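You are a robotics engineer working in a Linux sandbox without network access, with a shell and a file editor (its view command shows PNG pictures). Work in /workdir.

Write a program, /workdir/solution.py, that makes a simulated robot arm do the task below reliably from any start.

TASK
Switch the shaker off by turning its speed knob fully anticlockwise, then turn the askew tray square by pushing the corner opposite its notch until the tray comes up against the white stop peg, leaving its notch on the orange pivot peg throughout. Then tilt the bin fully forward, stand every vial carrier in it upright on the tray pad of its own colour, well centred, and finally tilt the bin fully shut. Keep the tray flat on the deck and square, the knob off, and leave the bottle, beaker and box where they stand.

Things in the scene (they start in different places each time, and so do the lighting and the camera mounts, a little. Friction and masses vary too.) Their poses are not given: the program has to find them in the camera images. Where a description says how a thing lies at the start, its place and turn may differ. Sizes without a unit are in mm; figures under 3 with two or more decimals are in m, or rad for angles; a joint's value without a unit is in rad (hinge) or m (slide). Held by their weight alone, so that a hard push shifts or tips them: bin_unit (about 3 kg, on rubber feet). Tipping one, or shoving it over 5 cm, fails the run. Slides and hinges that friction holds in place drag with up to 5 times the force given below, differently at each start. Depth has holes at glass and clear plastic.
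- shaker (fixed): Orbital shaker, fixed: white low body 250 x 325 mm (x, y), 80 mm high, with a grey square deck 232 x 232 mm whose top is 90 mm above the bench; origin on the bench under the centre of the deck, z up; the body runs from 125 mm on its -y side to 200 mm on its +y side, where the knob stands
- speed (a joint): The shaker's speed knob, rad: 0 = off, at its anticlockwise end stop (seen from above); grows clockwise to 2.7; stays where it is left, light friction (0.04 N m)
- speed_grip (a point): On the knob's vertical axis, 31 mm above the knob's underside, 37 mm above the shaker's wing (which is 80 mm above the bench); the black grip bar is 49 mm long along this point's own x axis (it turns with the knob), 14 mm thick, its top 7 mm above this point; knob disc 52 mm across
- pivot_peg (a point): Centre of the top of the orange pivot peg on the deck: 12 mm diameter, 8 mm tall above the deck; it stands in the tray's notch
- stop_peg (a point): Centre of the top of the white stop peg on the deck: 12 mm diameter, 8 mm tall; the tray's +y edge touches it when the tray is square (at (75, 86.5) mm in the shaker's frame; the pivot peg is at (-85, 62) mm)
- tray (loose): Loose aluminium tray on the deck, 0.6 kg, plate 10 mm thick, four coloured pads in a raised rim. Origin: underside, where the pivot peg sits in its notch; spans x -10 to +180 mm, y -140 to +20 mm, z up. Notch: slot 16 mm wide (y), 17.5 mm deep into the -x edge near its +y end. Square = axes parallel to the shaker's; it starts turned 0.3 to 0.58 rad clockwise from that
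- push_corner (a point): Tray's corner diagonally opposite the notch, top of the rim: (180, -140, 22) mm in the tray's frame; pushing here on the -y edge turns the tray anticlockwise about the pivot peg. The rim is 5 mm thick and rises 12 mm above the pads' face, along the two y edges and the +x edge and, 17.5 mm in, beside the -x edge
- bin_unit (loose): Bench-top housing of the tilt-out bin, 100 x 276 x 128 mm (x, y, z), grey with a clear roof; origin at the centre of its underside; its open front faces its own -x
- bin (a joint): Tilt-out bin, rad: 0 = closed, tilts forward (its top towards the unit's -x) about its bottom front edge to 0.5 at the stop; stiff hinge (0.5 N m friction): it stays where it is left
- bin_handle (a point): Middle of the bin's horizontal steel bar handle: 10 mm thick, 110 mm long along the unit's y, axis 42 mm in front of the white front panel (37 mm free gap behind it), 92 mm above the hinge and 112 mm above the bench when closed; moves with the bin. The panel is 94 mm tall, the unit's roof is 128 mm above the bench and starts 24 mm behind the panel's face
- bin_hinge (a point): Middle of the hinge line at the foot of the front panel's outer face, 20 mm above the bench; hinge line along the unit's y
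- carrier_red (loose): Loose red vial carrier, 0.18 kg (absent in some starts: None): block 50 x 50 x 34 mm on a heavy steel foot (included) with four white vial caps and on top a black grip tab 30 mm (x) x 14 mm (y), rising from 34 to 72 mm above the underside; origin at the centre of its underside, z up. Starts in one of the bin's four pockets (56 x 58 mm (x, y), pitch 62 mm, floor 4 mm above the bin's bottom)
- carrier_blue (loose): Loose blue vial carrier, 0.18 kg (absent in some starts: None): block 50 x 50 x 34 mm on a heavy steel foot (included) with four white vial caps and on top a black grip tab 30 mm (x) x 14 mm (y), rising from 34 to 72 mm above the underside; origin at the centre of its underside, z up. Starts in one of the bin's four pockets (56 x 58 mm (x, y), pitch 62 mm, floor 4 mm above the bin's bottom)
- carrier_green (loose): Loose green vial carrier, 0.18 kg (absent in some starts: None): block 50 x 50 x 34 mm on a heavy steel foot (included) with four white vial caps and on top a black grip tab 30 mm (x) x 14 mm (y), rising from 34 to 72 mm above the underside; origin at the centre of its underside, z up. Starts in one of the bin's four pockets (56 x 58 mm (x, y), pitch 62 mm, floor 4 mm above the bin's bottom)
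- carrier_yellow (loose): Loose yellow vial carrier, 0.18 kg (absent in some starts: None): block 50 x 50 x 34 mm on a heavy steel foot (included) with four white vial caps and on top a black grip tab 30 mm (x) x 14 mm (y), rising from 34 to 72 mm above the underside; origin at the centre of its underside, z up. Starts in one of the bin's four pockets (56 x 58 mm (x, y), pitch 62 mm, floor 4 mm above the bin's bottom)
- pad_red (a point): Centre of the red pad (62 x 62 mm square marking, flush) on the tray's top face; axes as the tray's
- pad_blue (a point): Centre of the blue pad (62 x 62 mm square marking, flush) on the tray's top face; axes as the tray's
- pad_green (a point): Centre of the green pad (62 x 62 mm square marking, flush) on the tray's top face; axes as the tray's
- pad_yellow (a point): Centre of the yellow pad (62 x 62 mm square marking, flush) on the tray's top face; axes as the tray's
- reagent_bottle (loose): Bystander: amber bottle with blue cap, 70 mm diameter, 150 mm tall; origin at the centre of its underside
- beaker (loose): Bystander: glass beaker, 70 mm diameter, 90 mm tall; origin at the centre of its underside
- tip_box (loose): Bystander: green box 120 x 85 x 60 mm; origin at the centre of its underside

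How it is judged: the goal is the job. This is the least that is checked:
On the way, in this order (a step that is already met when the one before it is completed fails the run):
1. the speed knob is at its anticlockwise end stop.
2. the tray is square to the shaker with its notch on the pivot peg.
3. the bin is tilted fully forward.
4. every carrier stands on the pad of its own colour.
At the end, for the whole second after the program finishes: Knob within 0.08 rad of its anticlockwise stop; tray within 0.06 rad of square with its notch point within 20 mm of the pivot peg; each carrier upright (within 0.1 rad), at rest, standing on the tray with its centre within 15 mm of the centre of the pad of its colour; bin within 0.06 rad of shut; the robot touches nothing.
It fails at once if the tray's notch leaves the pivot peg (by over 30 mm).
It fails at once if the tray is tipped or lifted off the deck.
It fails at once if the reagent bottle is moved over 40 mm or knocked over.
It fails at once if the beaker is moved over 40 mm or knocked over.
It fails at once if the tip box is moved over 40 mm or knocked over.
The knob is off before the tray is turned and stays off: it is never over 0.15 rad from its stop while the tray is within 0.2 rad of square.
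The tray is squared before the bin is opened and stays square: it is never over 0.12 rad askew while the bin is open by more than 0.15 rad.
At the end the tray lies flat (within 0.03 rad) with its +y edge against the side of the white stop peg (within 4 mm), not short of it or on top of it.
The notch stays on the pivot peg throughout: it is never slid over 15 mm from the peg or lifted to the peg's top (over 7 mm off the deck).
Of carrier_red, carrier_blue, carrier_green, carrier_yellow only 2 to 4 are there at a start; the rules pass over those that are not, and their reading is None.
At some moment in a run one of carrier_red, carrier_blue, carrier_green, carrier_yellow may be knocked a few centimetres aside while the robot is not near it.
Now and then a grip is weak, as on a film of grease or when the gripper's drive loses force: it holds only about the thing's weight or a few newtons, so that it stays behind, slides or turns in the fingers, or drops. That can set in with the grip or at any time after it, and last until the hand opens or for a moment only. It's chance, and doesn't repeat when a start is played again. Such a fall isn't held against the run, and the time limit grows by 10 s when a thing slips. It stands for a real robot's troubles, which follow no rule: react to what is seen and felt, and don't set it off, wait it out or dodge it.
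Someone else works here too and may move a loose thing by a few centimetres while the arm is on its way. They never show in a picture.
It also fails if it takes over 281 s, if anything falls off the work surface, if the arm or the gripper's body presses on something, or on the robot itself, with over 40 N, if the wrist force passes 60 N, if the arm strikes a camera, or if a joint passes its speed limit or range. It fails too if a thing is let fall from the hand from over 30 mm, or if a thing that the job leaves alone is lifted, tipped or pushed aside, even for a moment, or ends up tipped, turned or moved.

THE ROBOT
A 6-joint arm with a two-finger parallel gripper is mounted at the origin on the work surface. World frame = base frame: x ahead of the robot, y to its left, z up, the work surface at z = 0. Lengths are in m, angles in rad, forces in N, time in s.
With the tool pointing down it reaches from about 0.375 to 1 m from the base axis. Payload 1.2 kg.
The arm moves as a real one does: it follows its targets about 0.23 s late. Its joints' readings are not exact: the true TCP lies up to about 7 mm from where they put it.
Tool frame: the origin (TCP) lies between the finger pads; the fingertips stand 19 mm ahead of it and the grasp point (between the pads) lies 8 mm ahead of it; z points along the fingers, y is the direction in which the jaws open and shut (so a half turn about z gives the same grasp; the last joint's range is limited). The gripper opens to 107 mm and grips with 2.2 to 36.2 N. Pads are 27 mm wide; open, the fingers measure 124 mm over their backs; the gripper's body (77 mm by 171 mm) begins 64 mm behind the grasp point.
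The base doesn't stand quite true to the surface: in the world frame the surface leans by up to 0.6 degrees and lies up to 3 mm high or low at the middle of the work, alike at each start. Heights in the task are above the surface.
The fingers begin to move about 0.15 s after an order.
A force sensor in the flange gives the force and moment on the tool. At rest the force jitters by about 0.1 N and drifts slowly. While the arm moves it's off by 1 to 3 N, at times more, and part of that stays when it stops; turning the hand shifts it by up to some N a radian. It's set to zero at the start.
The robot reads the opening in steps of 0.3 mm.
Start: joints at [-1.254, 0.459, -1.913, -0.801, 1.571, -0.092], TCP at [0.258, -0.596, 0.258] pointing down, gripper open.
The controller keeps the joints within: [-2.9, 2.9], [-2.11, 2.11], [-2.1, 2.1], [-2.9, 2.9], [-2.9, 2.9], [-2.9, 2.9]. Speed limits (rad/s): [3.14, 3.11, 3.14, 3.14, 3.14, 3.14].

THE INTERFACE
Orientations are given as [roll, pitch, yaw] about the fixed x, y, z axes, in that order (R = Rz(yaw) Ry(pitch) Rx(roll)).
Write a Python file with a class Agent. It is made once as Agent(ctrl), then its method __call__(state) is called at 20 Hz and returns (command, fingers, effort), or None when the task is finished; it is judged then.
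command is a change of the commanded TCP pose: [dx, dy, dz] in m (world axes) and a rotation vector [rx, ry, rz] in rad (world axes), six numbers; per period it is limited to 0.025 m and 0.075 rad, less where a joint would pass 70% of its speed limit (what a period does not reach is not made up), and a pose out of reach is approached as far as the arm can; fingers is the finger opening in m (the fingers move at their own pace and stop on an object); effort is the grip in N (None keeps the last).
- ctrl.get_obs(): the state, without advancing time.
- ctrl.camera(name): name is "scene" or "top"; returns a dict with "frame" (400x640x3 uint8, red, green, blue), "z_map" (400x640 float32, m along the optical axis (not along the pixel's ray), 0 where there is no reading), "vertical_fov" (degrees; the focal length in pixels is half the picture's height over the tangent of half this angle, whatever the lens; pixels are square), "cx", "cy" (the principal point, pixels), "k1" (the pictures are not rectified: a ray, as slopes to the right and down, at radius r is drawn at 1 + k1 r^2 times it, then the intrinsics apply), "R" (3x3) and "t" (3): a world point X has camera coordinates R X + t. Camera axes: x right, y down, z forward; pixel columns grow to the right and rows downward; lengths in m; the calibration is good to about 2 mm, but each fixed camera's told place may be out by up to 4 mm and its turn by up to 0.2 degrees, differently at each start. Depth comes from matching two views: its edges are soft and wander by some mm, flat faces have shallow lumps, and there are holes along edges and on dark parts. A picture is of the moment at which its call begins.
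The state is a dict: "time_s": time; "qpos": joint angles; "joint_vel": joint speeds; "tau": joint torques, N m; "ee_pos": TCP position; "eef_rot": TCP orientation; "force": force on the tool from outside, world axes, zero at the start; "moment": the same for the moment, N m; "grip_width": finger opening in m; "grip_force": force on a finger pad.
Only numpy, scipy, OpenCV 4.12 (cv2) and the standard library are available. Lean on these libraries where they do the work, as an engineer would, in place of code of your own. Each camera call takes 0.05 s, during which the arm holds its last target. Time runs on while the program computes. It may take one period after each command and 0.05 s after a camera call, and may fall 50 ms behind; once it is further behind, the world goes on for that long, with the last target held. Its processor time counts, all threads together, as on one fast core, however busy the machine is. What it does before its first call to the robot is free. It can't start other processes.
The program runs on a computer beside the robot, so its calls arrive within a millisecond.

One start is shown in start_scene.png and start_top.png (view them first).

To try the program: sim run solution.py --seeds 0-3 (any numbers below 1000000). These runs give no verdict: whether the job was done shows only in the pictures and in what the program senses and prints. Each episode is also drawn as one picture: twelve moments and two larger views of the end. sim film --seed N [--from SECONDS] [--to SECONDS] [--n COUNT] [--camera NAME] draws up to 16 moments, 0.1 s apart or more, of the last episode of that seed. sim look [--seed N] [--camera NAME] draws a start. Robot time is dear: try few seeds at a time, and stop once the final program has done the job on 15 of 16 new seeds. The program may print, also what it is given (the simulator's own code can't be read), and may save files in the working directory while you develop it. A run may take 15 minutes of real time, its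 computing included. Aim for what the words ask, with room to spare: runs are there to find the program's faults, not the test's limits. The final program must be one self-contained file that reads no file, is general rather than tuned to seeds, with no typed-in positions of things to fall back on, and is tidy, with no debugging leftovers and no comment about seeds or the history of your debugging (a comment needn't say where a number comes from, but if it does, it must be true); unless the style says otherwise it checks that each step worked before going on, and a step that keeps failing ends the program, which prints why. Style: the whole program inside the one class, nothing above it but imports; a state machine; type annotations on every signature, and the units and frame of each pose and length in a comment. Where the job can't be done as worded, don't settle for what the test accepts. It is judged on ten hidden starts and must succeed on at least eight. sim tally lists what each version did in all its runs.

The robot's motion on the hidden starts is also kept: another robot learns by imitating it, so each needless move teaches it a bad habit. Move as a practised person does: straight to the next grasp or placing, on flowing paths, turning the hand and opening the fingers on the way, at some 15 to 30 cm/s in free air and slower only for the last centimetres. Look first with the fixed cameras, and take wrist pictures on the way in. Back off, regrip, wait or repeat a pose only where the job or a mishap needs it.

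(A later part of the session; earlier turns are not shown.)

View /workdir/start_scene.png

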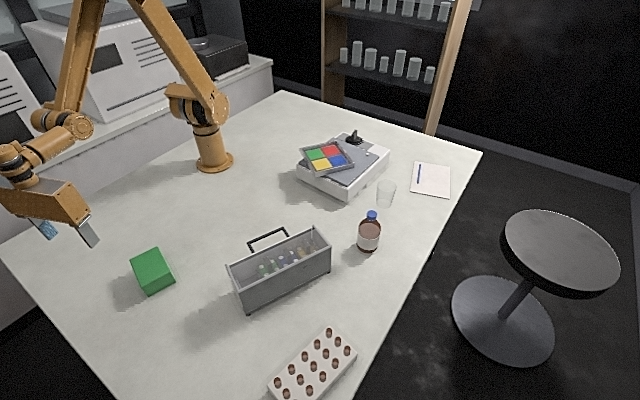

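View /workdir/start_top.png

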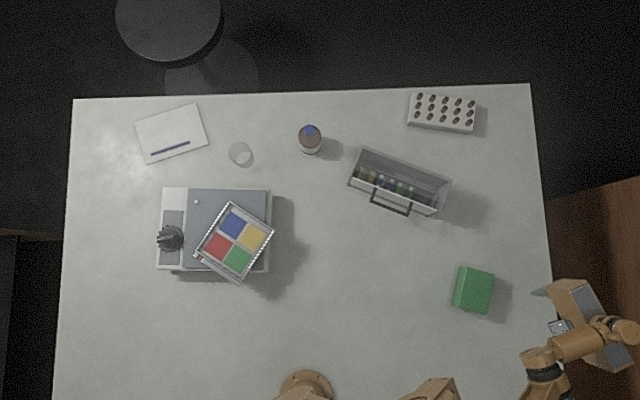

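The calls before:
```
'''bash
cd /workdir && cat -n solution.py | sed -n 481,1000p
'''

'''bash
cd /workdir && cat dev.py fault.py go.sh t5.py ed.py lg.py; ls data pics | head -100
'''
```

```text
   481	            misfit = np.abs(np.nan_to_num(self._sample("height", ends + [0.0, 0.0, 0.008])) - (top - 0.016)).mean(1)
   482	            if misfit.min() < 0.014:
   483	                axis *= 1 if misfit[0] < misfit[1] else -1
   484	                return middle - 0.021 * axis, Rotation.from_euler("yz", [np.pi / 2, np.arctan2(axis[1], axis[0])])
   485	        return None
   486	
   487	    def _observe(self, count: int = 1) -> bool:
   488	        """Brings what is known up to date with what shows past the arm; False if the bin unit is lost."""
   489	        self._look(count)
   490	        unit = self._find_unit()
   491	        if unit is not None and np.abs((unit - self.unit) * [1, 1, 0.14]).max() > 0.005:
   492	            self.unit = unit
   493	        if unit is None and self._unit_moved():
   494	            return False
   495	        self._read_pockets()
   496	        if self.tray_model:
   497	            self._track_tray()
   498	        for colour, carrier in self._find_carriers().items():
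   499	            if colour not in self.carriers or (colour in self.pockets and colour not in self.dropped):
   500	                continue
   501	            self.carriers[colour] = carrier
   502	            self.pockets.pop(colour, None)
   503	            if colour in self.unchecked:
   504	                self.unchecked.discard(colour)
   505	                miss = (carrier[0] - self._pad(colour))[:2]
   506	                if np.hypot(*miss) < 0.009:  # more than that is a knock, not the arm's error
   507	                    self.at_shaker[:2] -= 0.7 * miss
   508	        return True
   509	
   510	    def _obstacles(self) -> np.ndarray:
   511	        """World points (m) on whatever stands on the bench in the latest picture, the arm excepted."""
   512	        view = self.view
   513	        shown = view["arm"] == 0
   514	        glass = self._on_plane((view["glass"] > 0) & shown, self.ROOF)
   515	        return np.vstack([view["cloud"][(view["height"] > 0.015) & shown], glass])
   516	
   517	    # -------------------------------------------------------------------- motion
   518	
   519	    def _load(self) -> np.ndarray:
   520	        """Contact force and moment on the hand, world axes."""
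   521	        return self.wrenches[-1] - self.bias
   522	
   523	    def _tare(self) -> None:
   524	        self.bias = np.mean(list(self.wrenches)[-3:], 0)
   525	
   526	    def _bump(self, along: np.ndarray, force: float) -> Callable[[], bool]:
   527	        """A test for a sudden force against a move `along` (world); the sensor's slow drift drops out."""
   528	        against = -along[:3] / np.linalg.norm(along[:3])
   529	        return lambda: (self.wrenches[-1] - np.mean(list(self.wrenches)[:5], 0))[:3] @ against > force
   530	
   531	    def _empty(self) -> bool:
   532	        return self.obs["grip_width"] < self.held - 0.005
   533	
   534	    def _steer(self) -> None:
   535	        """Makes up for motion that the controller has dropped; for free air only."""
   536	        self.sent = self.sent + 0.08 * (self._measured() - self.expected)
   537	
   538	    def _wait(self, seconds: float) -> Steps:
   539	        for _ in range(round(seconds / self.DT)):
   540	            yield
   541	
   542	    def _glide(self, legs: list[Leg], stop: Optional[Callable[[], bool]] = None, halt: bool = True) -> Steps:
   543	        """Moves on a smooth path shaped by the legs to the last one's pose; True if `stop` ended it.
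   544	
   545	        Without `halt` the next path takes over at speed. With it, this waits for the arm to catch up.
   546	        """
   547	        legs, self.way_out = self.way_out + legs, []
   548	        points = np.array([np.r_[self.goal, legs[0][1]]] + [np.r_[pose, speed] for pose, speed in legs])
   549	        degree = min(2, len(legs))
   550	        knots = np.r_[[0] * degree, np.linspace(0, 1, len(points) - degree + 1), [1] * degree]
   551	        path = BSpline(knots, points, degree)(np.linspace(0, 1, 40 * len(legs) + 1))
   552	        steps = np.diff(path, axis=0)
   553	        lengths = np.maximum(np.linalg.norm(steps[:, :3], axis=1), self.TURN_ARM * np.linalg.norm(steps[:, 3:6], axis=1))
   554	        along = np.r_[0, np.cumsum(lengths + 1e-9)]
   555	        limit = path[:, 6].copy()
   556	        if halt:
   557	            limit[-1] = min(limit[-1], self.CREEP)
   558	        braking = 2 * self.ACCEL * along
   559	        limit = np.sqrt(np.minimum.accumulate((limit ** 2 + braking)[::-1])[::-1] - braking)
   560	        done, settling = 0.0, 5 * halt
   561	        while done < along[-1] or settling:
   562	            if stop is not None and stop():
   563	                self.goal, self.speed = self._measured(), 0.0
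   564	                return True
   565	            if stop is not None and self.speed < self.NEAR:
   566	                self._steer()
   567	            if done < along[-1]:
   568	                self.speed = min(self.speed + self.ACCEL * self.DT, np.interp(done + self.speed * self.DT / 2, along, limit))
   569	                done += self.speed * self.period
   570	                self.goal = np.array([np.interp(done, along, column) for column in path[:, :6].T])
   571	            else:
   572	                settling, self.speed = settling - 1, 0.0
   573	            yield
   574	        return False
   575	
   576	    def _lift(self) -> list[Leg]:
   577	        """Legs that rise straight up until the hand may cross the bench."""
   578	        if self.way_out:
   579	            return []
   580	        return [(self.goal + max(0.0, self.CLEAR + 0.02 - self.goal[2]) * self.UP, self.FAST)]
   581	
   582	    def _comply(self, axes: np.ndarray) -> None:
   583	        """Gives way for one period to the contact force along `axes` (rows, world)."""
   584	        velocity = np.clip(0.0005 * axes.T @ axes @ self._load()[:3], -0.015, 0.015)
   585	        self.goal = self.goal + np.r_[velocity * self.DT, 0, 0, 0]
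   586	
   587	    def _grip(self, effort: float, width: float) -> Steps:
   588	        """Shuts the jaws, letting the hand centre itself; True if they hold something `width` (m) thick."""
   589	        self._tare()
   590	        self.opening, self.effort, self.held = 0.0, effort, width
   591	        jaws = self._tcp(self.goal)[1].apply([[0.0, 1.0, 0.0]])
   592	        widths: deque = deque(maxlen=3)
   593	        for tick in range(25):
   594	            widths.append(self.obs["grip_width"])
   595	            if tick > 6 and np.ptp(widths) < 0.0004 and abs(jaws[0] @ self._load()[:3]) < 5:
   596	                break
   597	            self._comply(jaws)
   598	            yield
   599	        return abs(self.obs["grip_width"] - width) < 0.004
   600	
   601	    def _lever(self, pose_at: Callable[[float], np.ndarray], end: float, brace: Optional[np.ndarray] = None) -> Steps:
   602	        """Works the bin with the jaws, between the bin and its housing, until they stall near `end` (m).
   603	
   604	        The housing is too light to hold the hinge's drag, so the hand only follows along:
   605	        `pose_at` gives its pose for an opening. With `brace` (world, m) one fingertip is
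   606	        kept pressed on that point of the roof, where it holds by friction.
   607	        """
   608	        aim = self.obs["grip_width"]
   609	        sign = np.sign(end - aim)
   610	        orders = deque([aim] * 3, maxlen=3)  # held back, as the arm reacts later than the fingers
   611	        forces = []
   612	        give, turn, overrun = self.goal - pose_at(aim), 0.0, 0
   613	        hinge = np.r_[self._rot(self.unit[2])[:, 1], 0.0]
   614	        self.effort = 36.0
   615	        while overrun < 6:
   616	            width = self.obs["grip_width"]
   617	            forces.append(self.obs["grip_force"])
   618	            if sign * (end - width) < 0.008 and forces[-1] > min(np.median(forces[-20:]) + 12, 35):
   619	                break
   620	            left = sign * (end - aim)
   621	            if left < -0.010 or sign * (aim - width) > 0.012:
   622	                overrun += 1
   623	            else:
   624	                aim += sign * self.DT * (0.03 if left > 0.003 else 0.014)
   625	            orders.append(aim)
   626	            self.opening = orders[0]
   627	            load = self._load()
   628	            if brace is None:
   629	                give[:3] += self.DT * load[:3] * [0.0007, 0.0007, 0.0002]
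   630	            else:
   631	                hand = self._measured()
   632	                sensor = hand[:3] - self._tcp(hand)[1].apply([0.0, 0.0, self.SENSOR])
   633	                turn += self.DT * 0.012 * (load[3:] + np.cross(sensor - brace, load[:3])) @ hinge
   634	                give[2] += self.DT * 0.0002 * (load[2] - 13 - 0.35 * min(self.obs["grip_force"], 28))
   635	            self.goal = pose_at(aim) + give
   636	            if brace is not None:
   637	                self.goal += turn * np.r_[np.cross(hinge, self.goal[:3] - brace), hinge]
   638	            yield
   639	        self.goal = self._measured()
   640	
   641	    # -------------------------------------------------------------------- states
   642	
   643	    def _survey(self) -> Steps:
   644	        """Finds everything while the arm is still out of the picture."""
   645	        self.goal = self.sent = self.expected = self._measured()
   646	        self.underway.clear()
   647	        self._look(3)
   648	        unit = self._find_unit()
   649	        if unit is None or not (self._find_tray() and self._find_shaker() and self._find_knob()):
   650	            yield
   651	            return self._retry("cannot make out the shaker, tray, knob or bin", "survey")
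   652	        self.unit = unit
   653	        self._read_pockets()
   654	        self._note(f"knob at {self.knob:.2f} rad, tray {self.tray[2] - self.shaker[2]:.2f} rad askew, "
   655	                   f"carriers: {', '.join(self.pockets)}")
   656	        yield
   657	        return "fold_wrist"
   658	
   659	    def _over_knob(self, height: float) -> np.ndarray:
   660	        return np.r_[self._world(self.shaker, [*self.KNOB, height]) + self.at_shaker, 0, 0, self.shaker[2] + 2 * np.pi - self.knob]
   661	
   662	    def _fold_wrist(self) -> Steps:
   663	        """Swings to the knob, taking joint 5 through zero on the way.
   664	
   665	        With the wrist as it starts, the elbow's limit keeps a hand that points down over
   666	        0.6 m from the base. Folded over, it reaches the tray and the bin.
   667	        """
   668	        ends = []
   669	        for pose, side in ((self.goal, 1), (self._over_knob(0.19), -1)):
   670	            reach = np.sqrt(pose[0] ** 2 + pose[1] ** 2 - self.SIDE ** 2)
   671	            swing = np.arctan2(pose[1], pose[0]) - np.arctan2(self.SIDE, reach)
   672	            ends.append([reach, pose[2] + self.TIP + self.HAND, swing, np.pi - side * np.pi / 2,
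   673	                         side * np.pi / 2, swing - pose[5] + (1 - side) * np.pi / 2])
   674	        flange = Rotation.from_matrix([[0, -1, 0], [0, 0, -1], [1, 0, 0]])
   675	        legs, yaw = [], self.goal[5]
   676	        for reach, z, swing, pitch, q5, q6 in np.linspace(*ends, 40)[1:]:  # pitch = q2 - q3 + q4
   677	            turn = Rotation.from_euler("ZYZ", [swing, pitch, q5]) * Rotation.from_euler("y", -q6) * flange
   678	            wrist = np.r_[self._rot(swing) @ [reach, self.SIDE], z]
   679	            legs.append((self._pose(wrist + turn.apply([0.0, 0.0, self.HAND + self.TIP]), turn, yaw), self.FAST))
   680	            yaw = legs[-1][0][5]
   681	        self.opening = 0.040
   682	        for _ in self._glide(legs[:-2] + [(self._over_knob(0.19), 0.2), (self._over_knob(0.15), 0.1)], halt=False):
   683	            if self.obs["qpos"][4] < -0.4:  # past the singularity, where a little of the path is lost
   684	                self._steer()
   685	            yield
   686	        if self.obs["qpos"][4] > 0:
   687	            self._note("giving up: the wrist did not fold over")
   688	            return None
   689	        return "turn_knob"
   690	
   691	    def _turn_knob(self) -> Steps:
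   692	        """Feels the disc beside the grip bar, grips the bar and turns it against its stop."""
   693	        down = [(self._over_knob(self.DISC + 0.022), self.NEAR), (self._over_knob(self.DISC + 0.012), 0.025),
   694	                (self._over_knob(self.DISC + 0.004), self.CREEP), (self._over_knob(self.DISC - 0.016), self.CREEP)]
   695	        touched = yield from self._glide(down, self._bump(-self.UP, 3.5))
   696	        error = self.goal[2] - self._over_knob(self.DISC)[2]
   697	        if not touched or error > 0.016:
   698	            yield from self._glide([(self._over_knob(0.15), self.NEAR)])
   699	            return self._retry("the fingers did not land on the knob's disc", "turn_knob")
   700	        self.at_shaker[2] += error
   701	        yield from self._glide([(self.goal + 0.004 * self.UP, self.FEEL)])
   702	        stopped = False
   703	        if (yield from self._grip(25.0, 0.014)):
   704	            off = self.shaker[2] + 2 * np.pi
   705	            while not stopped and self.goal[5] < off + 0.25 and self.obs["grip_width"] < 0.018:
   706	                self._comply(np.eye(3)[:2])
   707	                self.goal[5] += self.DT * np.clip(4 * (off - self.goal[5]), 0.25, 1.1)
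   708	                yield
   709	                stopped = self._load()[5] < -0.42
   710	            self.goal = self._measured()
   711	            stopped = stopped and self.goal[5] > off - 0.1 and self.obs["grip_width"] < 0.016
   712	        self.opening = 0.036
   713	        yield
   714	        self._look(2)
   715	        self._find_tray()  # in case it has been moved since
   716	        yield from self._wait(0.2)
   717	        if not stopped:
   718	            self.knob = self.shaker[2] + 2 * np.pi - self.goal[5]
   719	            self.opening = 0.040
   720	            yield from self._glide([(self._over_knob(self.DISC + 0.025), self.NEAR)])
   721	            return self._retry("the knob did not come up against its stop", "turn_knob")
   722	        # About half of the sideways error felt at the knob carries over to the tray and the bin.
   723	        self.at_shaker[:2] += 0.5 * (self.goal - self._over_knob(0.0))[:2]
   724	        self.at_bin = self.at_shaker.copy()
   725	        self._note("knob off")
   726	        yield from self._glide([(self.goal + 0.03 * self.UP, self.FAST)], halt=False)
   727	        self.way_out = [(self.goal + 0.035 * self.UP, self.FAST)]
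   728	        return "square_tray"
   729	
   730	    def _square_tray(self) -> Steps:
   731	        """Pushes the tray's far corner round the pivot peg until the stop peg pushes back."""
   732	        corner = np.array([0.162, -0.140 - self.PAD / 2])  # fingertips in the tray frame, m
   733	
   734	        def pusher(yaw: float, rise: float = 0.0) -> np.ndarray:
< truncated lines 255-292 >
...) -> np.ndarray:
   773	            lean = np.interp(width, widths, np.arctan2(spans[:, 1], spans[:, 0]))
   774	            return self._jaws_across(self.ROOF_EDGE - self._rot(lean) @ [max(width, snug) / 2 + self.FINGER, depth], lean)
   775	
   776	        snug = np.interp(self.tilt, tilts, widths)
   777	        self.opening = snug - 0.012
   778	        yield from self._glide(self._lift() + [(spreader(snug, -0.075), self.FAST), (spreader(snug, -0.045), 0.2),
   779	                                               (spreader(snug, -0.025), self.NEAR)], halt=False)
   780	        self._look()
   781	        if self._unit_moved():
   782	            return self._retry("the bin unit has been moved", "inspect")
   783	        if not self.tray_model:
   784	            if not self._find_tray() or self._peg_gap() > 0.0025:
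   785	                return self._retry("the tray does not look square", "inspect")
   786	            self._track_tray()
   787	        entry = [(spreader(snug, -0.012), self.FEEL), (spreader(snug), self.FEEL)]
   788	        while (yield from self._glide(entry, self._bump(-self.UP, 5))):
   789	            if self._retry("a finger missed the gap before the roof", "open_bin") is None:
   790	                return None
   791	            on_roof = self.goal[2] - spreader(snug)[2] > 0.009
   792	            self.at_bin[:2] += self._rot(self.unit[2])[:, 0] * (-0.005 if on_roof else 0.005)
   793	            depth = 0.009 - (self.goal - spreader(snug))[2]
   794	            yield from self._glide([(self.goal + 0.006 * self.UP, self.FEEL), (spreader(snug, depth), self.FEEL)])
   795	            entry = [(spreader(snug), 0.025)]
   796	        self._tare()
   797	        full = np.interp(self.OPEN, tilts, widths)
   798	        yield from self._lever(spreader, full)
   799	        width = self.obs["grip_width"]
   800	        self.opening = width - 0.014
   801	        yield from self._wait(0.2)
   802	        yield from self._glide([(self.goal + spreader(width, -0.015) - spreader(width), 0.15)], halt=False)
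   803	        if abs(width - full) > 0.0035:
   804	            return self._retry("the jaws did not bring the bin to its stop", "inspect")
   805	        jaws = self._tcp(self.goal)[1].apply([0.0, 1.0, 0.0])
   806	        self.at_bin += jaws * (jaws @ (self.goal - spreader(width, -0.015))[:3])
   807	        self.tilt = self.OPEN
   808	        self.way_out = [(spreader(width, -0.05), self.FAST)]
   809	        self._note("bin open")
   810	        return "choose"
   811	
   812	    def _plan(self) -> Optional[str]:
   813	        """The carrier to move next: strays first, then the nearest in the bin, given a free pad."""
   814	        waiting = [c for c, at in self.carriers.items() if at is not None and not self._on_pad(c)]
   815	        waiting += sorted(self.pockets, key=lambda c: np.linalg.norm(self._pocketed(self.pockets[c])[0] - self.goal[:3]))
   816	        return next((c for c in waiting if self._pad_free(c)), waiting[0] if waiting else None)
   817	
   818	    def _choose(self) -> Steps:
   819	        """Decides what the job needs next."""
   820	        yield from ()
   821	        if self._peg_gap() > 0.0025:
   822	            return self._retry("the tray stands off the stop peg", "square_tray")
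   823	        if self.tilt < self.OPEN and (self.pockets or self.unread):
   824	            return "open_bin"
   825	        if self._missing():
   826	            return self._retry("a carrier is not to be seen", "inspect")
   827	        colour = self._plan()
   828	        if colour is not None:
   829	            self.colour, self.target = colour, self._pad(colour)
   830	            if colour in self.pockets:
   831	                return "take_out"
   832	            self.obstacles = self._obstacles()
   833	            if self.carriers[colour][1].as_matrix()[2, 2] < 0.1:
   834	                return self._retry(f"the {colour} carrier lies on its side", "stand_up")
   835	            return self._retry(f"the {colour} carrier is off its pad", "pick_up")
   836	        if self.unread:
   837	            return self._retry("not all pockets have been seen", "inspect")
   838	        if self.tilt > 0:
   839	            return "shut_bin"
   840	        self._note("done")
   841	        return None
   842	
   843	    def _take_out(self) -> Steps:
   844	        """Draws a carrier out of its pocket along the bin's own axis."""
   845	        colour = self.colour
   846	        carrier = self._pocketed(self.pockets[colour])
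   847	
   848	        def line(rise: float) -> np.ndarray:
   849	            return self._holding(carrier, 0.0, rise)
   850	
   851	        self.opening, self.pitch = 0.036, 0.0
   852	        yield from self._glide(self._lift() + [(line(0.115), self.FAST), (line(0.075), 0.2), (line(0.055), 0.1)], halt=False)
   853	        unit = self.unit
   854	        if not self._observe():
   855	            return self._retry("the bin unit has been moved", "inspect")
   856	        if unit is not self.unit or colour not in self.pockets or not self._pad_free(colour):
   857	            self.way_out, self.speed = [(line(0.1), self.FAST)], 0.0
   858	            return self._retry("things have changed since the last look", "choose")
   859	        while True:
   860	            if (yield from self._glide([(line(0.02), 0.06), (line(0.0), self.FEEL)], self._bump(line(0) - line(1), 6))):
   861	                if np.linalg.norm((self.goal - line(0.0))[:3]) > 0.008:
   862	                    self.way_out = [(line(0.1), 0.15)]
   863	                    return self._retry("the fingers met something in the bin", "inspect")
   864	                yield from self._glide([(self.goal + line(0.002) - line(0.0), self.FEEL)])
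   865	            gripped = yield from self._grip(14.0, 0.014)
   866	            start = self.goal - line(0.0)
   867	            if gripped and not (yield from self._glide([(line(0.02) + start, 0.1), (line(0.06) + start, 0.15)], self._empty, False)):
   868	                break
   869	            self.opening = 0.036
   870	            if self._retry(f"the {colour} carrier stayed in its pocket", "take_out") is None:
   871	                return None
   872	            if not gripped:
   873	                self.way_out = [(line(0.1), 0.15)]
   874	                return "inspect"
   875	            yield from self._wait(0.3)
   876	        self._observe()
   877	        self.pockets.pop(colour, None)
   878	        if not self._pad_free(colour):
   879	            self._note(f"the {colour} pad has just been blocked; putting the carrier back")
   880	            self.speed = 0.0
   881	            yield from self._glide([(line(0.02) + start, self.NEAR), (line(0.0) + start, 0.025)], self._bump(line(0) - line(1), 8))
   882	            self.opening = 0.036
   883	            yield from self._wait(0.35)
   884	            self.way_out = [(line(0.06), 0.15), (line(0.1), self.FAST)]
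   885	            return "inspect"
   886	        self.way_out = [(line(0.1), 0.2), (line(0.14), self.FAST)]
   887	        return "set_down"
   888	
   889	    def _crowding(self, pose: np.ndarray, opening: float) -> int:
   890	        """How many obstacle points would be in the hand's way at a pose, the carrier in work excepted."""
   891	        base, turn = self.carriers[self.colour]
   892	        around = self.obstacles[np.hypot(*(self.obstacles[:, :2] - base[:2]).T) < 0.25]
   893	        own = np.abs((around - base) @ turn.as_matrix() - [0.0, 0.0, self.TAB / 2]) < [0.031, 0.031, 0.046]
   894	        x, y, z = ((pose[:3] - self._offset(base) - around[~own.all(1)]) @ self._tcp(pose)[1].as_matrix()).T
   895	        body = (np.abs(x) < 0.046) & (np.abs(y) < 0.093) & (z > 0.066)
   896	        bracket = (x > 0) & (x < 0.095) & (np.abs(y) < 0.025) & (z > 0.09)
   897	        fingers = (np.abs(x) < 0.017) & (np.abs(y) < opening / 2 + 0.012) & (z > 0.003)
   898	        return int(np.sum(body | bracket | fingers))
   899	
   900	    def _clear_grasp(self, carrier: Carrier) -> Optional[tuple[Carrier, float, float]]:
   901	        """A way to hold a stray carrier that fits past its surroundings: (carrier, pitch, tab thickness in m)."""
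   902	        options = []
   903	        for quarter, thickness in enumerate((0.014, 0.030) * 2):
   904	            turned = (carrier[0], carrier[1] * Rotation.from_euler("z", quarter * np.pi / 2))
   905	            for pitch in (0.0, 0.35, -0.35):
   906	                pose = self._holding(turned, pitch)
   907	                if abs(pose[5] - np.pi) < 1.7:
   908	                    awkward = 4 * (quarter % 2) + 10 * abs(pitch) + 5 * np.hypot(*pose[3:5])
   909	                    options.append((self._crowding(pose, thickness + 0.022) + awkward, turned, pitch, thickness))
   910	        cost, *grasp = min(options, key=lambda option: option[0])
   911	        return tuple(grasp) if cost < 40 else None
   912	
   913	    def _descend(self, hold: np.ndarray) -> Steps:
   914	        """Brings the fingers over a stray carrier and down to the pose `hold`; True if they get there."""
   915	        back = np.r_[self._tcp(hold)[1].apply([0.0, 0.0, -1.0]), 0, 0, 0]
   916	        above = hold + 0.05 * back
   917	        above[2] = max(above[2] + 0.02, self.CLEAR)
   918	        yield from self._glide(self._lift() + [(above, self.FAST), (hold + 0.045 * back, 0.15), (hold + 0.03 * back, 0.05)], halt=False)
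   919	        if (yield from self._glide([(hold, self.FEEL)], self._bump(-back, 5))):
   920	            if (self.goal - hold) @ back > 0.008:
   921	                self.way_out = [(hold + 0.05 * back, 0.15), (above, self.FAST)]
   922	                return False
   923	            yield from self._glide([(self.goal + 0.002 * back, self.FEEL)])
   924	        return True
   925	
   926	    def _stand_up(self) -> Steps:
   927	        """Raises a fallen carrier's tab in a light pinch until the heavy foot takes over and rights it."""
   928	        base, turn = self.carriers[self.colour]
   929	        axis = turn.apply([0.0, 0.0, 1.0])
   930	        yaw = np.pi / 2 + (np.arctan2(axis[1], axis[0]) - np.pi / 2) % np.pi
   931	        # The pinched point, along the axis and above the foot's lower edge, as the carrier turns about that edge.
   932	        arc = [base + along * axis + [0.0, 0.0, up - 0.025] + self._offset(base)
   933	               for along, up in (self._rot(angle) @ [0.058, 0.025] for angle in np.linspace(0, 1.05, 8))]
   934	        options = []
   935	        for lean in self._grid(*[np.array([0.0, -0.25, 0.25])] * 2, 0.0).reshape(-1, 3)[:, :2] @ self._rot(yaw).T:
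   936	            poses = [np.r_[point + 0.008 * self._tcp(np.r_[point, lean, yaw])[1].apply([0.0, 0.0, 1.0]), lean, yaw] for point in arc]
   937	            options.append((sum(self._crowding(pose, 0.05) for pose in poses[::3]) + 10 * np.hypot(*lean), poses))
   938	        cost, poses = min(options, key=lambda option: option[0])
   939	        if cost > 40:
   940	            return self._retry(f"no room to grip the {self.colour} carrier", "inspect")
   941	        self.opening = 0.05
   942	        if (yield from self._descend(poses[0])):
   943	            yield from self._grip(3.0, 0.030)
   944	            if 0.01 < self.obs["grip_width"] < 0.036:
   945	                yield from self._glide([(pose + self.goal - poses[0], 0.05) for pose in poses[1:]])
   946	            self.opening = 0.05
   947	            yield from self._wait(0.6)
   948	        return "inspect"
   949	
   950	    def _parking(self) -> np.ndarray:
   951	        """The nearest place on the bench (world, m) with room for the hand all round."""
   952	        spots = np.array([[r * np.cos(a), r * np.sin(a), 0.0] for r in (0.42, 0.48, 0.54) for a in np.arange(-1.2, 1.25, 0.05)])
   953	        room = np.minimum(KDTree(self.obstacles[::3, :2]).query(spots[:, :2])[0], 0.13)
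   954	        return self._world(np.zeros(3), spots[np.argmax(100 * room - np.linalg.norm(spots - self.goal[:3], axis=1))])
   955	
   956	    def _pick_up(self) -> Steps:
   957	        """Takes hold of a carrier that was knocked, dropped or set down off centre."""
   958	        colour = self.colour
   959	        grasp = self._clear_grasp(self.carriers[colour])
   960	        if grasp is None:
   961	            return self._retry(f"no room to grip the {colour} carrier", "inspect")
   962	        carrier, self.pitch, thickness = grasp
   963	        if not self._pad_free(colour):
   964	            self.target = self._parking()
   965	        self.opening = thickness + 0.022
   966	        if not ((yield from self._descend(self._holding(carrier, self.pitch))) and (yield from self._grip(14.0, thickness))):
   967	            self.opening = thickness + 0.022
   968	            yield from self._wait(0.3)
   969	            return self._retry(f"the fingers missed the {colour} carrier", "inspect")
   970	        # Lift just over the blocks for a short shift on the tray; otherwise over the tabs too.
   971	        line = np.linspace(carrier[0], self.target, 20)
   972	        hop = np.linalg.norm(line[-1] - line[0]) < 0.11 and abs(line[-1, 2] - line[0, 2]) < 0.015 and all(
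   973	            np.hypot(*(line - at[0])[:, :2].T).min() > 0.045 for c, at in self.carriers.items() if c != colour and at is not None)
   974	        out = self.goal + np.r_[carrier[1].apply([0.0, 0.0, 0.03]), 0, 0, 0]
   975	        self.way_out = [(out, 0.12), (out + (0.03 if hop else max(0.03, 0.26 - out[2])) * self.UP, self.FAST)]
   976	        self.carriers[colour] = None
   977	        return "set_down"
   978	
   979	    def _set_down(self) -> Steps:
   980	        """Carries the held carrier to its target and lowers it until it stands."""
   981	        colour = self.colour
   982	        carrier = (self.target, Rotation.from_euler("z", self.tray[2]))
   983	
   984	        def over(rise: float) -> np.ndarray:
   985	            return self._holding(carrier, self.pitch, rise)
   986	
   987	        leaving = self.way_out[-1][0]
   988	        if np.hypot(*(leaving - over(0.0))[:2]) < 0.11 and leaving[2] < 0.235:
   989	            legs = [(over(0.06), 0.2)]
   990	        else:
   991	            top = over(self.TRAY_TOP + 0.11 - self._height(self.target))
   992	            middle = (leaving + top) / 2
   993	            middle[2:5] = top[2:5]  # upright early on
   994	            legs = [(middle, self.FAST), (top, self.FAST), (top - 0.04 * self.UP, self.FAST)]
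   995	        lost = yield from self._glide(legs + [(over(0.04), 0.13), (over(0.025), 0.07)], self._empty, False)
   996	        bump = self._bump(-self.UP, 3.5)
   997	        stands = not lost and (yield from self._glide([(over(0.012), self.FEEL), (over(0.004), self.CREEP), (over(-0.014), self.CREEP)],
   998	                                                      lambda: bump() or self._empty()))
   999	        lost = lost or self._empty()
  1000	        rise = self.goal[2] - over(0.0)[2]
```

```text
import sys, pickle, time, numpy as np
sys.path.insert(0,'/workdir')
import solution; np.set_printoptions(precision=1,suppress=True,linewidth=200)
class C:
    def __init__(s,c,a): s.c=c; s.a=a; s.pics=[]
    def camera(s,n):
        d=s.c.camera(n); s.pics.append((s.a.obs['time_s'],s.a.state,n,d)); return d
class Agent(solution.Agent):
    def __init__(s,ctrl):
        super().__init__(C(ctrl,s)); s.log=[]
    def _note(s,t):
        if t=='knob off': t+=f' {s.at_shaker*1e3}'
        if t=='bin open': t+=f' {s.at_bin*1e3} gap {s._peg_gap()*1e3:.1f}'
        if t=='done' or 'off its' in t or 'its side' in t: t+=' '+' '.join(f'{k[0]}{(c[0]-s._pad(k))*1e3}' for k,c in s.carriers.items() if c is not None)+f' gap {s._peg_gap()*1e3:.1f} tilt {s._find_tilt()}'
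        super()._note(t)
    def _lever(s,p,end,b=None):
        n=len(s.log); u=s.unit*1e3; yield from super()._lever(p,end,b)
        print('        lever','w %.1f/%.1f'%(s.obs['grip_width']*1e3,end*1e3),'F %.0f'%np.median([l[0]['grip_force'] for l in s.log[n+10:]] or [0]),'unit',u)
    def __call__(s,st):
        try: r=super().__call__(st)
        except Exception:
            import traceback; print(traceback.format_exc()); r=None
        s.log.append((st,s.state,s.goal.copy(),s.bias.copy(),s.opening))
        if r is None:
            n='%06d'%(abs(s.ctrl.pics[0][3]['t'][0])*1e7%1e6)
            pics=[(t,a,b,dict(d,z_map=(d['z_map']*1e4).astype(np.uint16))) for t,a,b,d in s.ctrl.pics]
            pics=pics[:3]+pics[3:][-42:]
            pickle.dump((s.log,pics,{k:v for k,v in vars(s).items() if k in('tray','shaker','unit','bench','pads','knob')}),open(f'/workdir/data/{n}.pkl','wb')); print('unit',s.unit*1e3,'id',n)
        return r
import sys; sys.path.insert(0,'/workdir')
import dev, numpy as np
class Agent(dev.Agent):
    done=None
    def once(s,k):
        s.done=s.done or set(); new=k not in s.done; s.done.add(k); return new
    def _open_bin(s):
        odd=int(abs(s.shaker[0])*1e4)%2
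        if s.once('unit'): s.unit=s.unit+[.025,.015,0]; print('   FAULT unit belief')
        elif s.once('gap'):
            s.at_bin[:2]+=s._rot(s.unit[2])[:,0]*(.010 if odd else -.009); print('   FAULT entry',odd)
        return (yield from super()._open_bin())
    def _square_tray(s):
        if s.once('short'):
            print('   FAULT short push'); y=s.shaker[2]; s.shaker=s.shaker-[0,0,.17]
            r=yield from super()._square_tray(); s.shaker=s.shaker+[0,0,.17]; return r
        return (yield from super()._square_tray())
    def _shut_bin(s):
        if s.once('repush'): print('   FAULT repush'); return 'square_tray'
        return (yield from super()._shut_bin())
    def _lever(s,p,end,b=None):
        if s.once('lever%d'%(b is None)): print('   FAULT lever short'); g=super()._lever(p,end,b); 
        else: return (yield from super()._lever(p,end,b))
        for _ in g:
            if abs(s.obs['grip_width']-end)<.022: s.goal=s._measured(); return
            yield
    def __call__(s,st):
        r=super().__call__(st)
        if s.state=='turn_knob' and s.opening==0 and st['joint_vel'][5]<-.8 and not hasattr(s,'t1'): s.t1=st['time_s']; print('   FAULT knob grip')
        if r is not None and hasattr(s,'t1') and st['time_s']-s.t1<.5: return r[0],.024,r[2]
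        return r
sim run ${2:-dev.py} --seeds $1 > o.txt; cat o.txt
python3 - <<'P'
import re,os
for b in open('o.txt').read().split('\nseed '):
    m=re.search(r'^(?:seed )?(\d+):.*?id (\d+)',b,re.S)
    if m: os.rename(f'data/{m[2]}.pkl',f'data/r{m[1]}.pkl')
P
import re,io,contextlib,collections
src=open("solution.py").read().replace("mask[top].mean() > 0.9","False").replace("max(65,","max(30,").replace("ridges > 0.022","ridges > 0.014").replace('found[colour], sizes[colour] = self._fit_carrier(tab), size','found[colour], sizes[colour] = self._fit_carrier(tab), size; S.append((colour,size,self.off,np.hypot(*(cloud[mask & block].mean(0) - crest.mean(0))[:2]),ridges[row,column],np.median(view["white"][window][top]),mask[top].mean(),found[colour][0]))').replace('        if np.hypot(*offset) <','        self.off=np.hypot(*offset)\n        if np.hypot(*offset) <')
import solution; solution.S=S=[]; exec(src,solution.__dict__)
from tv import *
import glob
A=[]
for s in range(1,14):
    log,pics,v=pickle.load(open(f'data/r{s}.pkl','rb')); f=lambda d:dict(d,z_map=d['z_map'].astype(np.float32)*1e-4)
    with contextlib.redirect_stdout(io.StringIO()): a,c=start([f(p[3]) for p in pics[:3]],log[0][0])
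    a.tray=v['tray']; known=set(a.pockets)
    for t,st,n,d in pics[3:]:
        a.tilt=.5*(st in("take_out","set_down","pick_up","inspect","shut_bin")); c.d=[f(d)]; a.obs=min(log,key=lambda l:abs(l[0]['time_s']-t))[0]; a._look(1); S.clear(); F=a._find_carriers()
        for x in S:
            if np.hypot(*(x[-1][:2]-a._world(a.tray,[.09,-.06,0])[:2]))<.1: A.append(x[:-1])
            else: print('elsewhere',s,round(t,1),st,x[0],x[1],round(x[4],3),round(x[6],2),x[-1]*1e3,'from unit',(x[-1][:2]-a.unit[:2])@a._rot(a.unit[2])*1e3)
    if set(F)!=known: print('final miss',s,known-set(F))
for col in a.HUES:
    B=np.array([x[1:] for x in A if x[0]==col])*[1,1e3,1e3,1e3,1,100]; print(col,len(B),'min',B.min(0),'med',np.median(B,0),'max',B.max(0))
class Ed:
    def __enter__(s): s.t=open('/workdir/solution.py').read(); return s
    def __call__(s,a,b):
        assert s.t.count(a)==1,(s.t.count(a),a)
        s.t=s.t.replace(a,b)
    def __exit__(s,e,*a):
        if e is None: open('/workdir/solution.py','w').write(s.t)
import sys,pickle,numpy as np,solution
np.set_printoptions(precision=1,suppress=True,linewidth=220,sign=' ')
log,pics,v=pickle.load(open(f'data/r{sys.argv[1]}.pkl','rb')); a=solution.Agent(None)
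for st,s,g,b,w in log[::int(sys.argv[4]) if len(sys.argv)>4 else 1]:
    if float(sys.argv[2])<=st['time_s']<=float(sys.argv[3]):
        a.obs=st;a.goal=g;m=a._measured()
        print('%.2f'%st['time_s'],s[:6] if s else s,m[:3]*1e3,'lean %.3f yaw %.3f'%(np.hypot(*m[3:5]),m[5]),'err',(g-m)[:3]*1e3,'%.3f'%(g-m)[5],'F',st['force']-b[:3],'M %.2f %.2f %.2f'%tuple(st['moment']-b[3:]),'w %.1f %.0f'%(st['grip_width']*1e3,st['grip_force']))
data:
move.pkl
r0.pkl
r1.pkl
r10.pkl
r11.pkl
r12.pkl
r13.pkl
r14.pkl
r15.pkl
r2.pkl
r3.pkl
r4.pkl
r5.pkl
r6.pkl
r7.pkl
r8.pkl
r9.pkl
s0.pkl
s1.pkl
s10.pkl
s11.pkl
s2.pkl
s3.pkl
s4.pkl
s5.pkl
s6.pkl
s7.pkl
s8.pkl
s9.pkl

pics:
film_15_0.png
film_16_0.png
film_19_1.png
film_19_2.png
film_19_3.png
film_21_1.png
film_21_2.png
film_27_3.png
film_27_4.png
film_27_5.png
film_27_6.png
film_27_7.png
film_27_8.png
film_31_10.png
film_31_11.png
film_31_12.png
film_31_9.png
film_35_10.png
film_35_11.png
film_35_12.png
film_35_13.png
film_37_14.png
film_37_15.png
film_39_14.png
film_39_15.png
part_0_0.png
part_1_2.png
```

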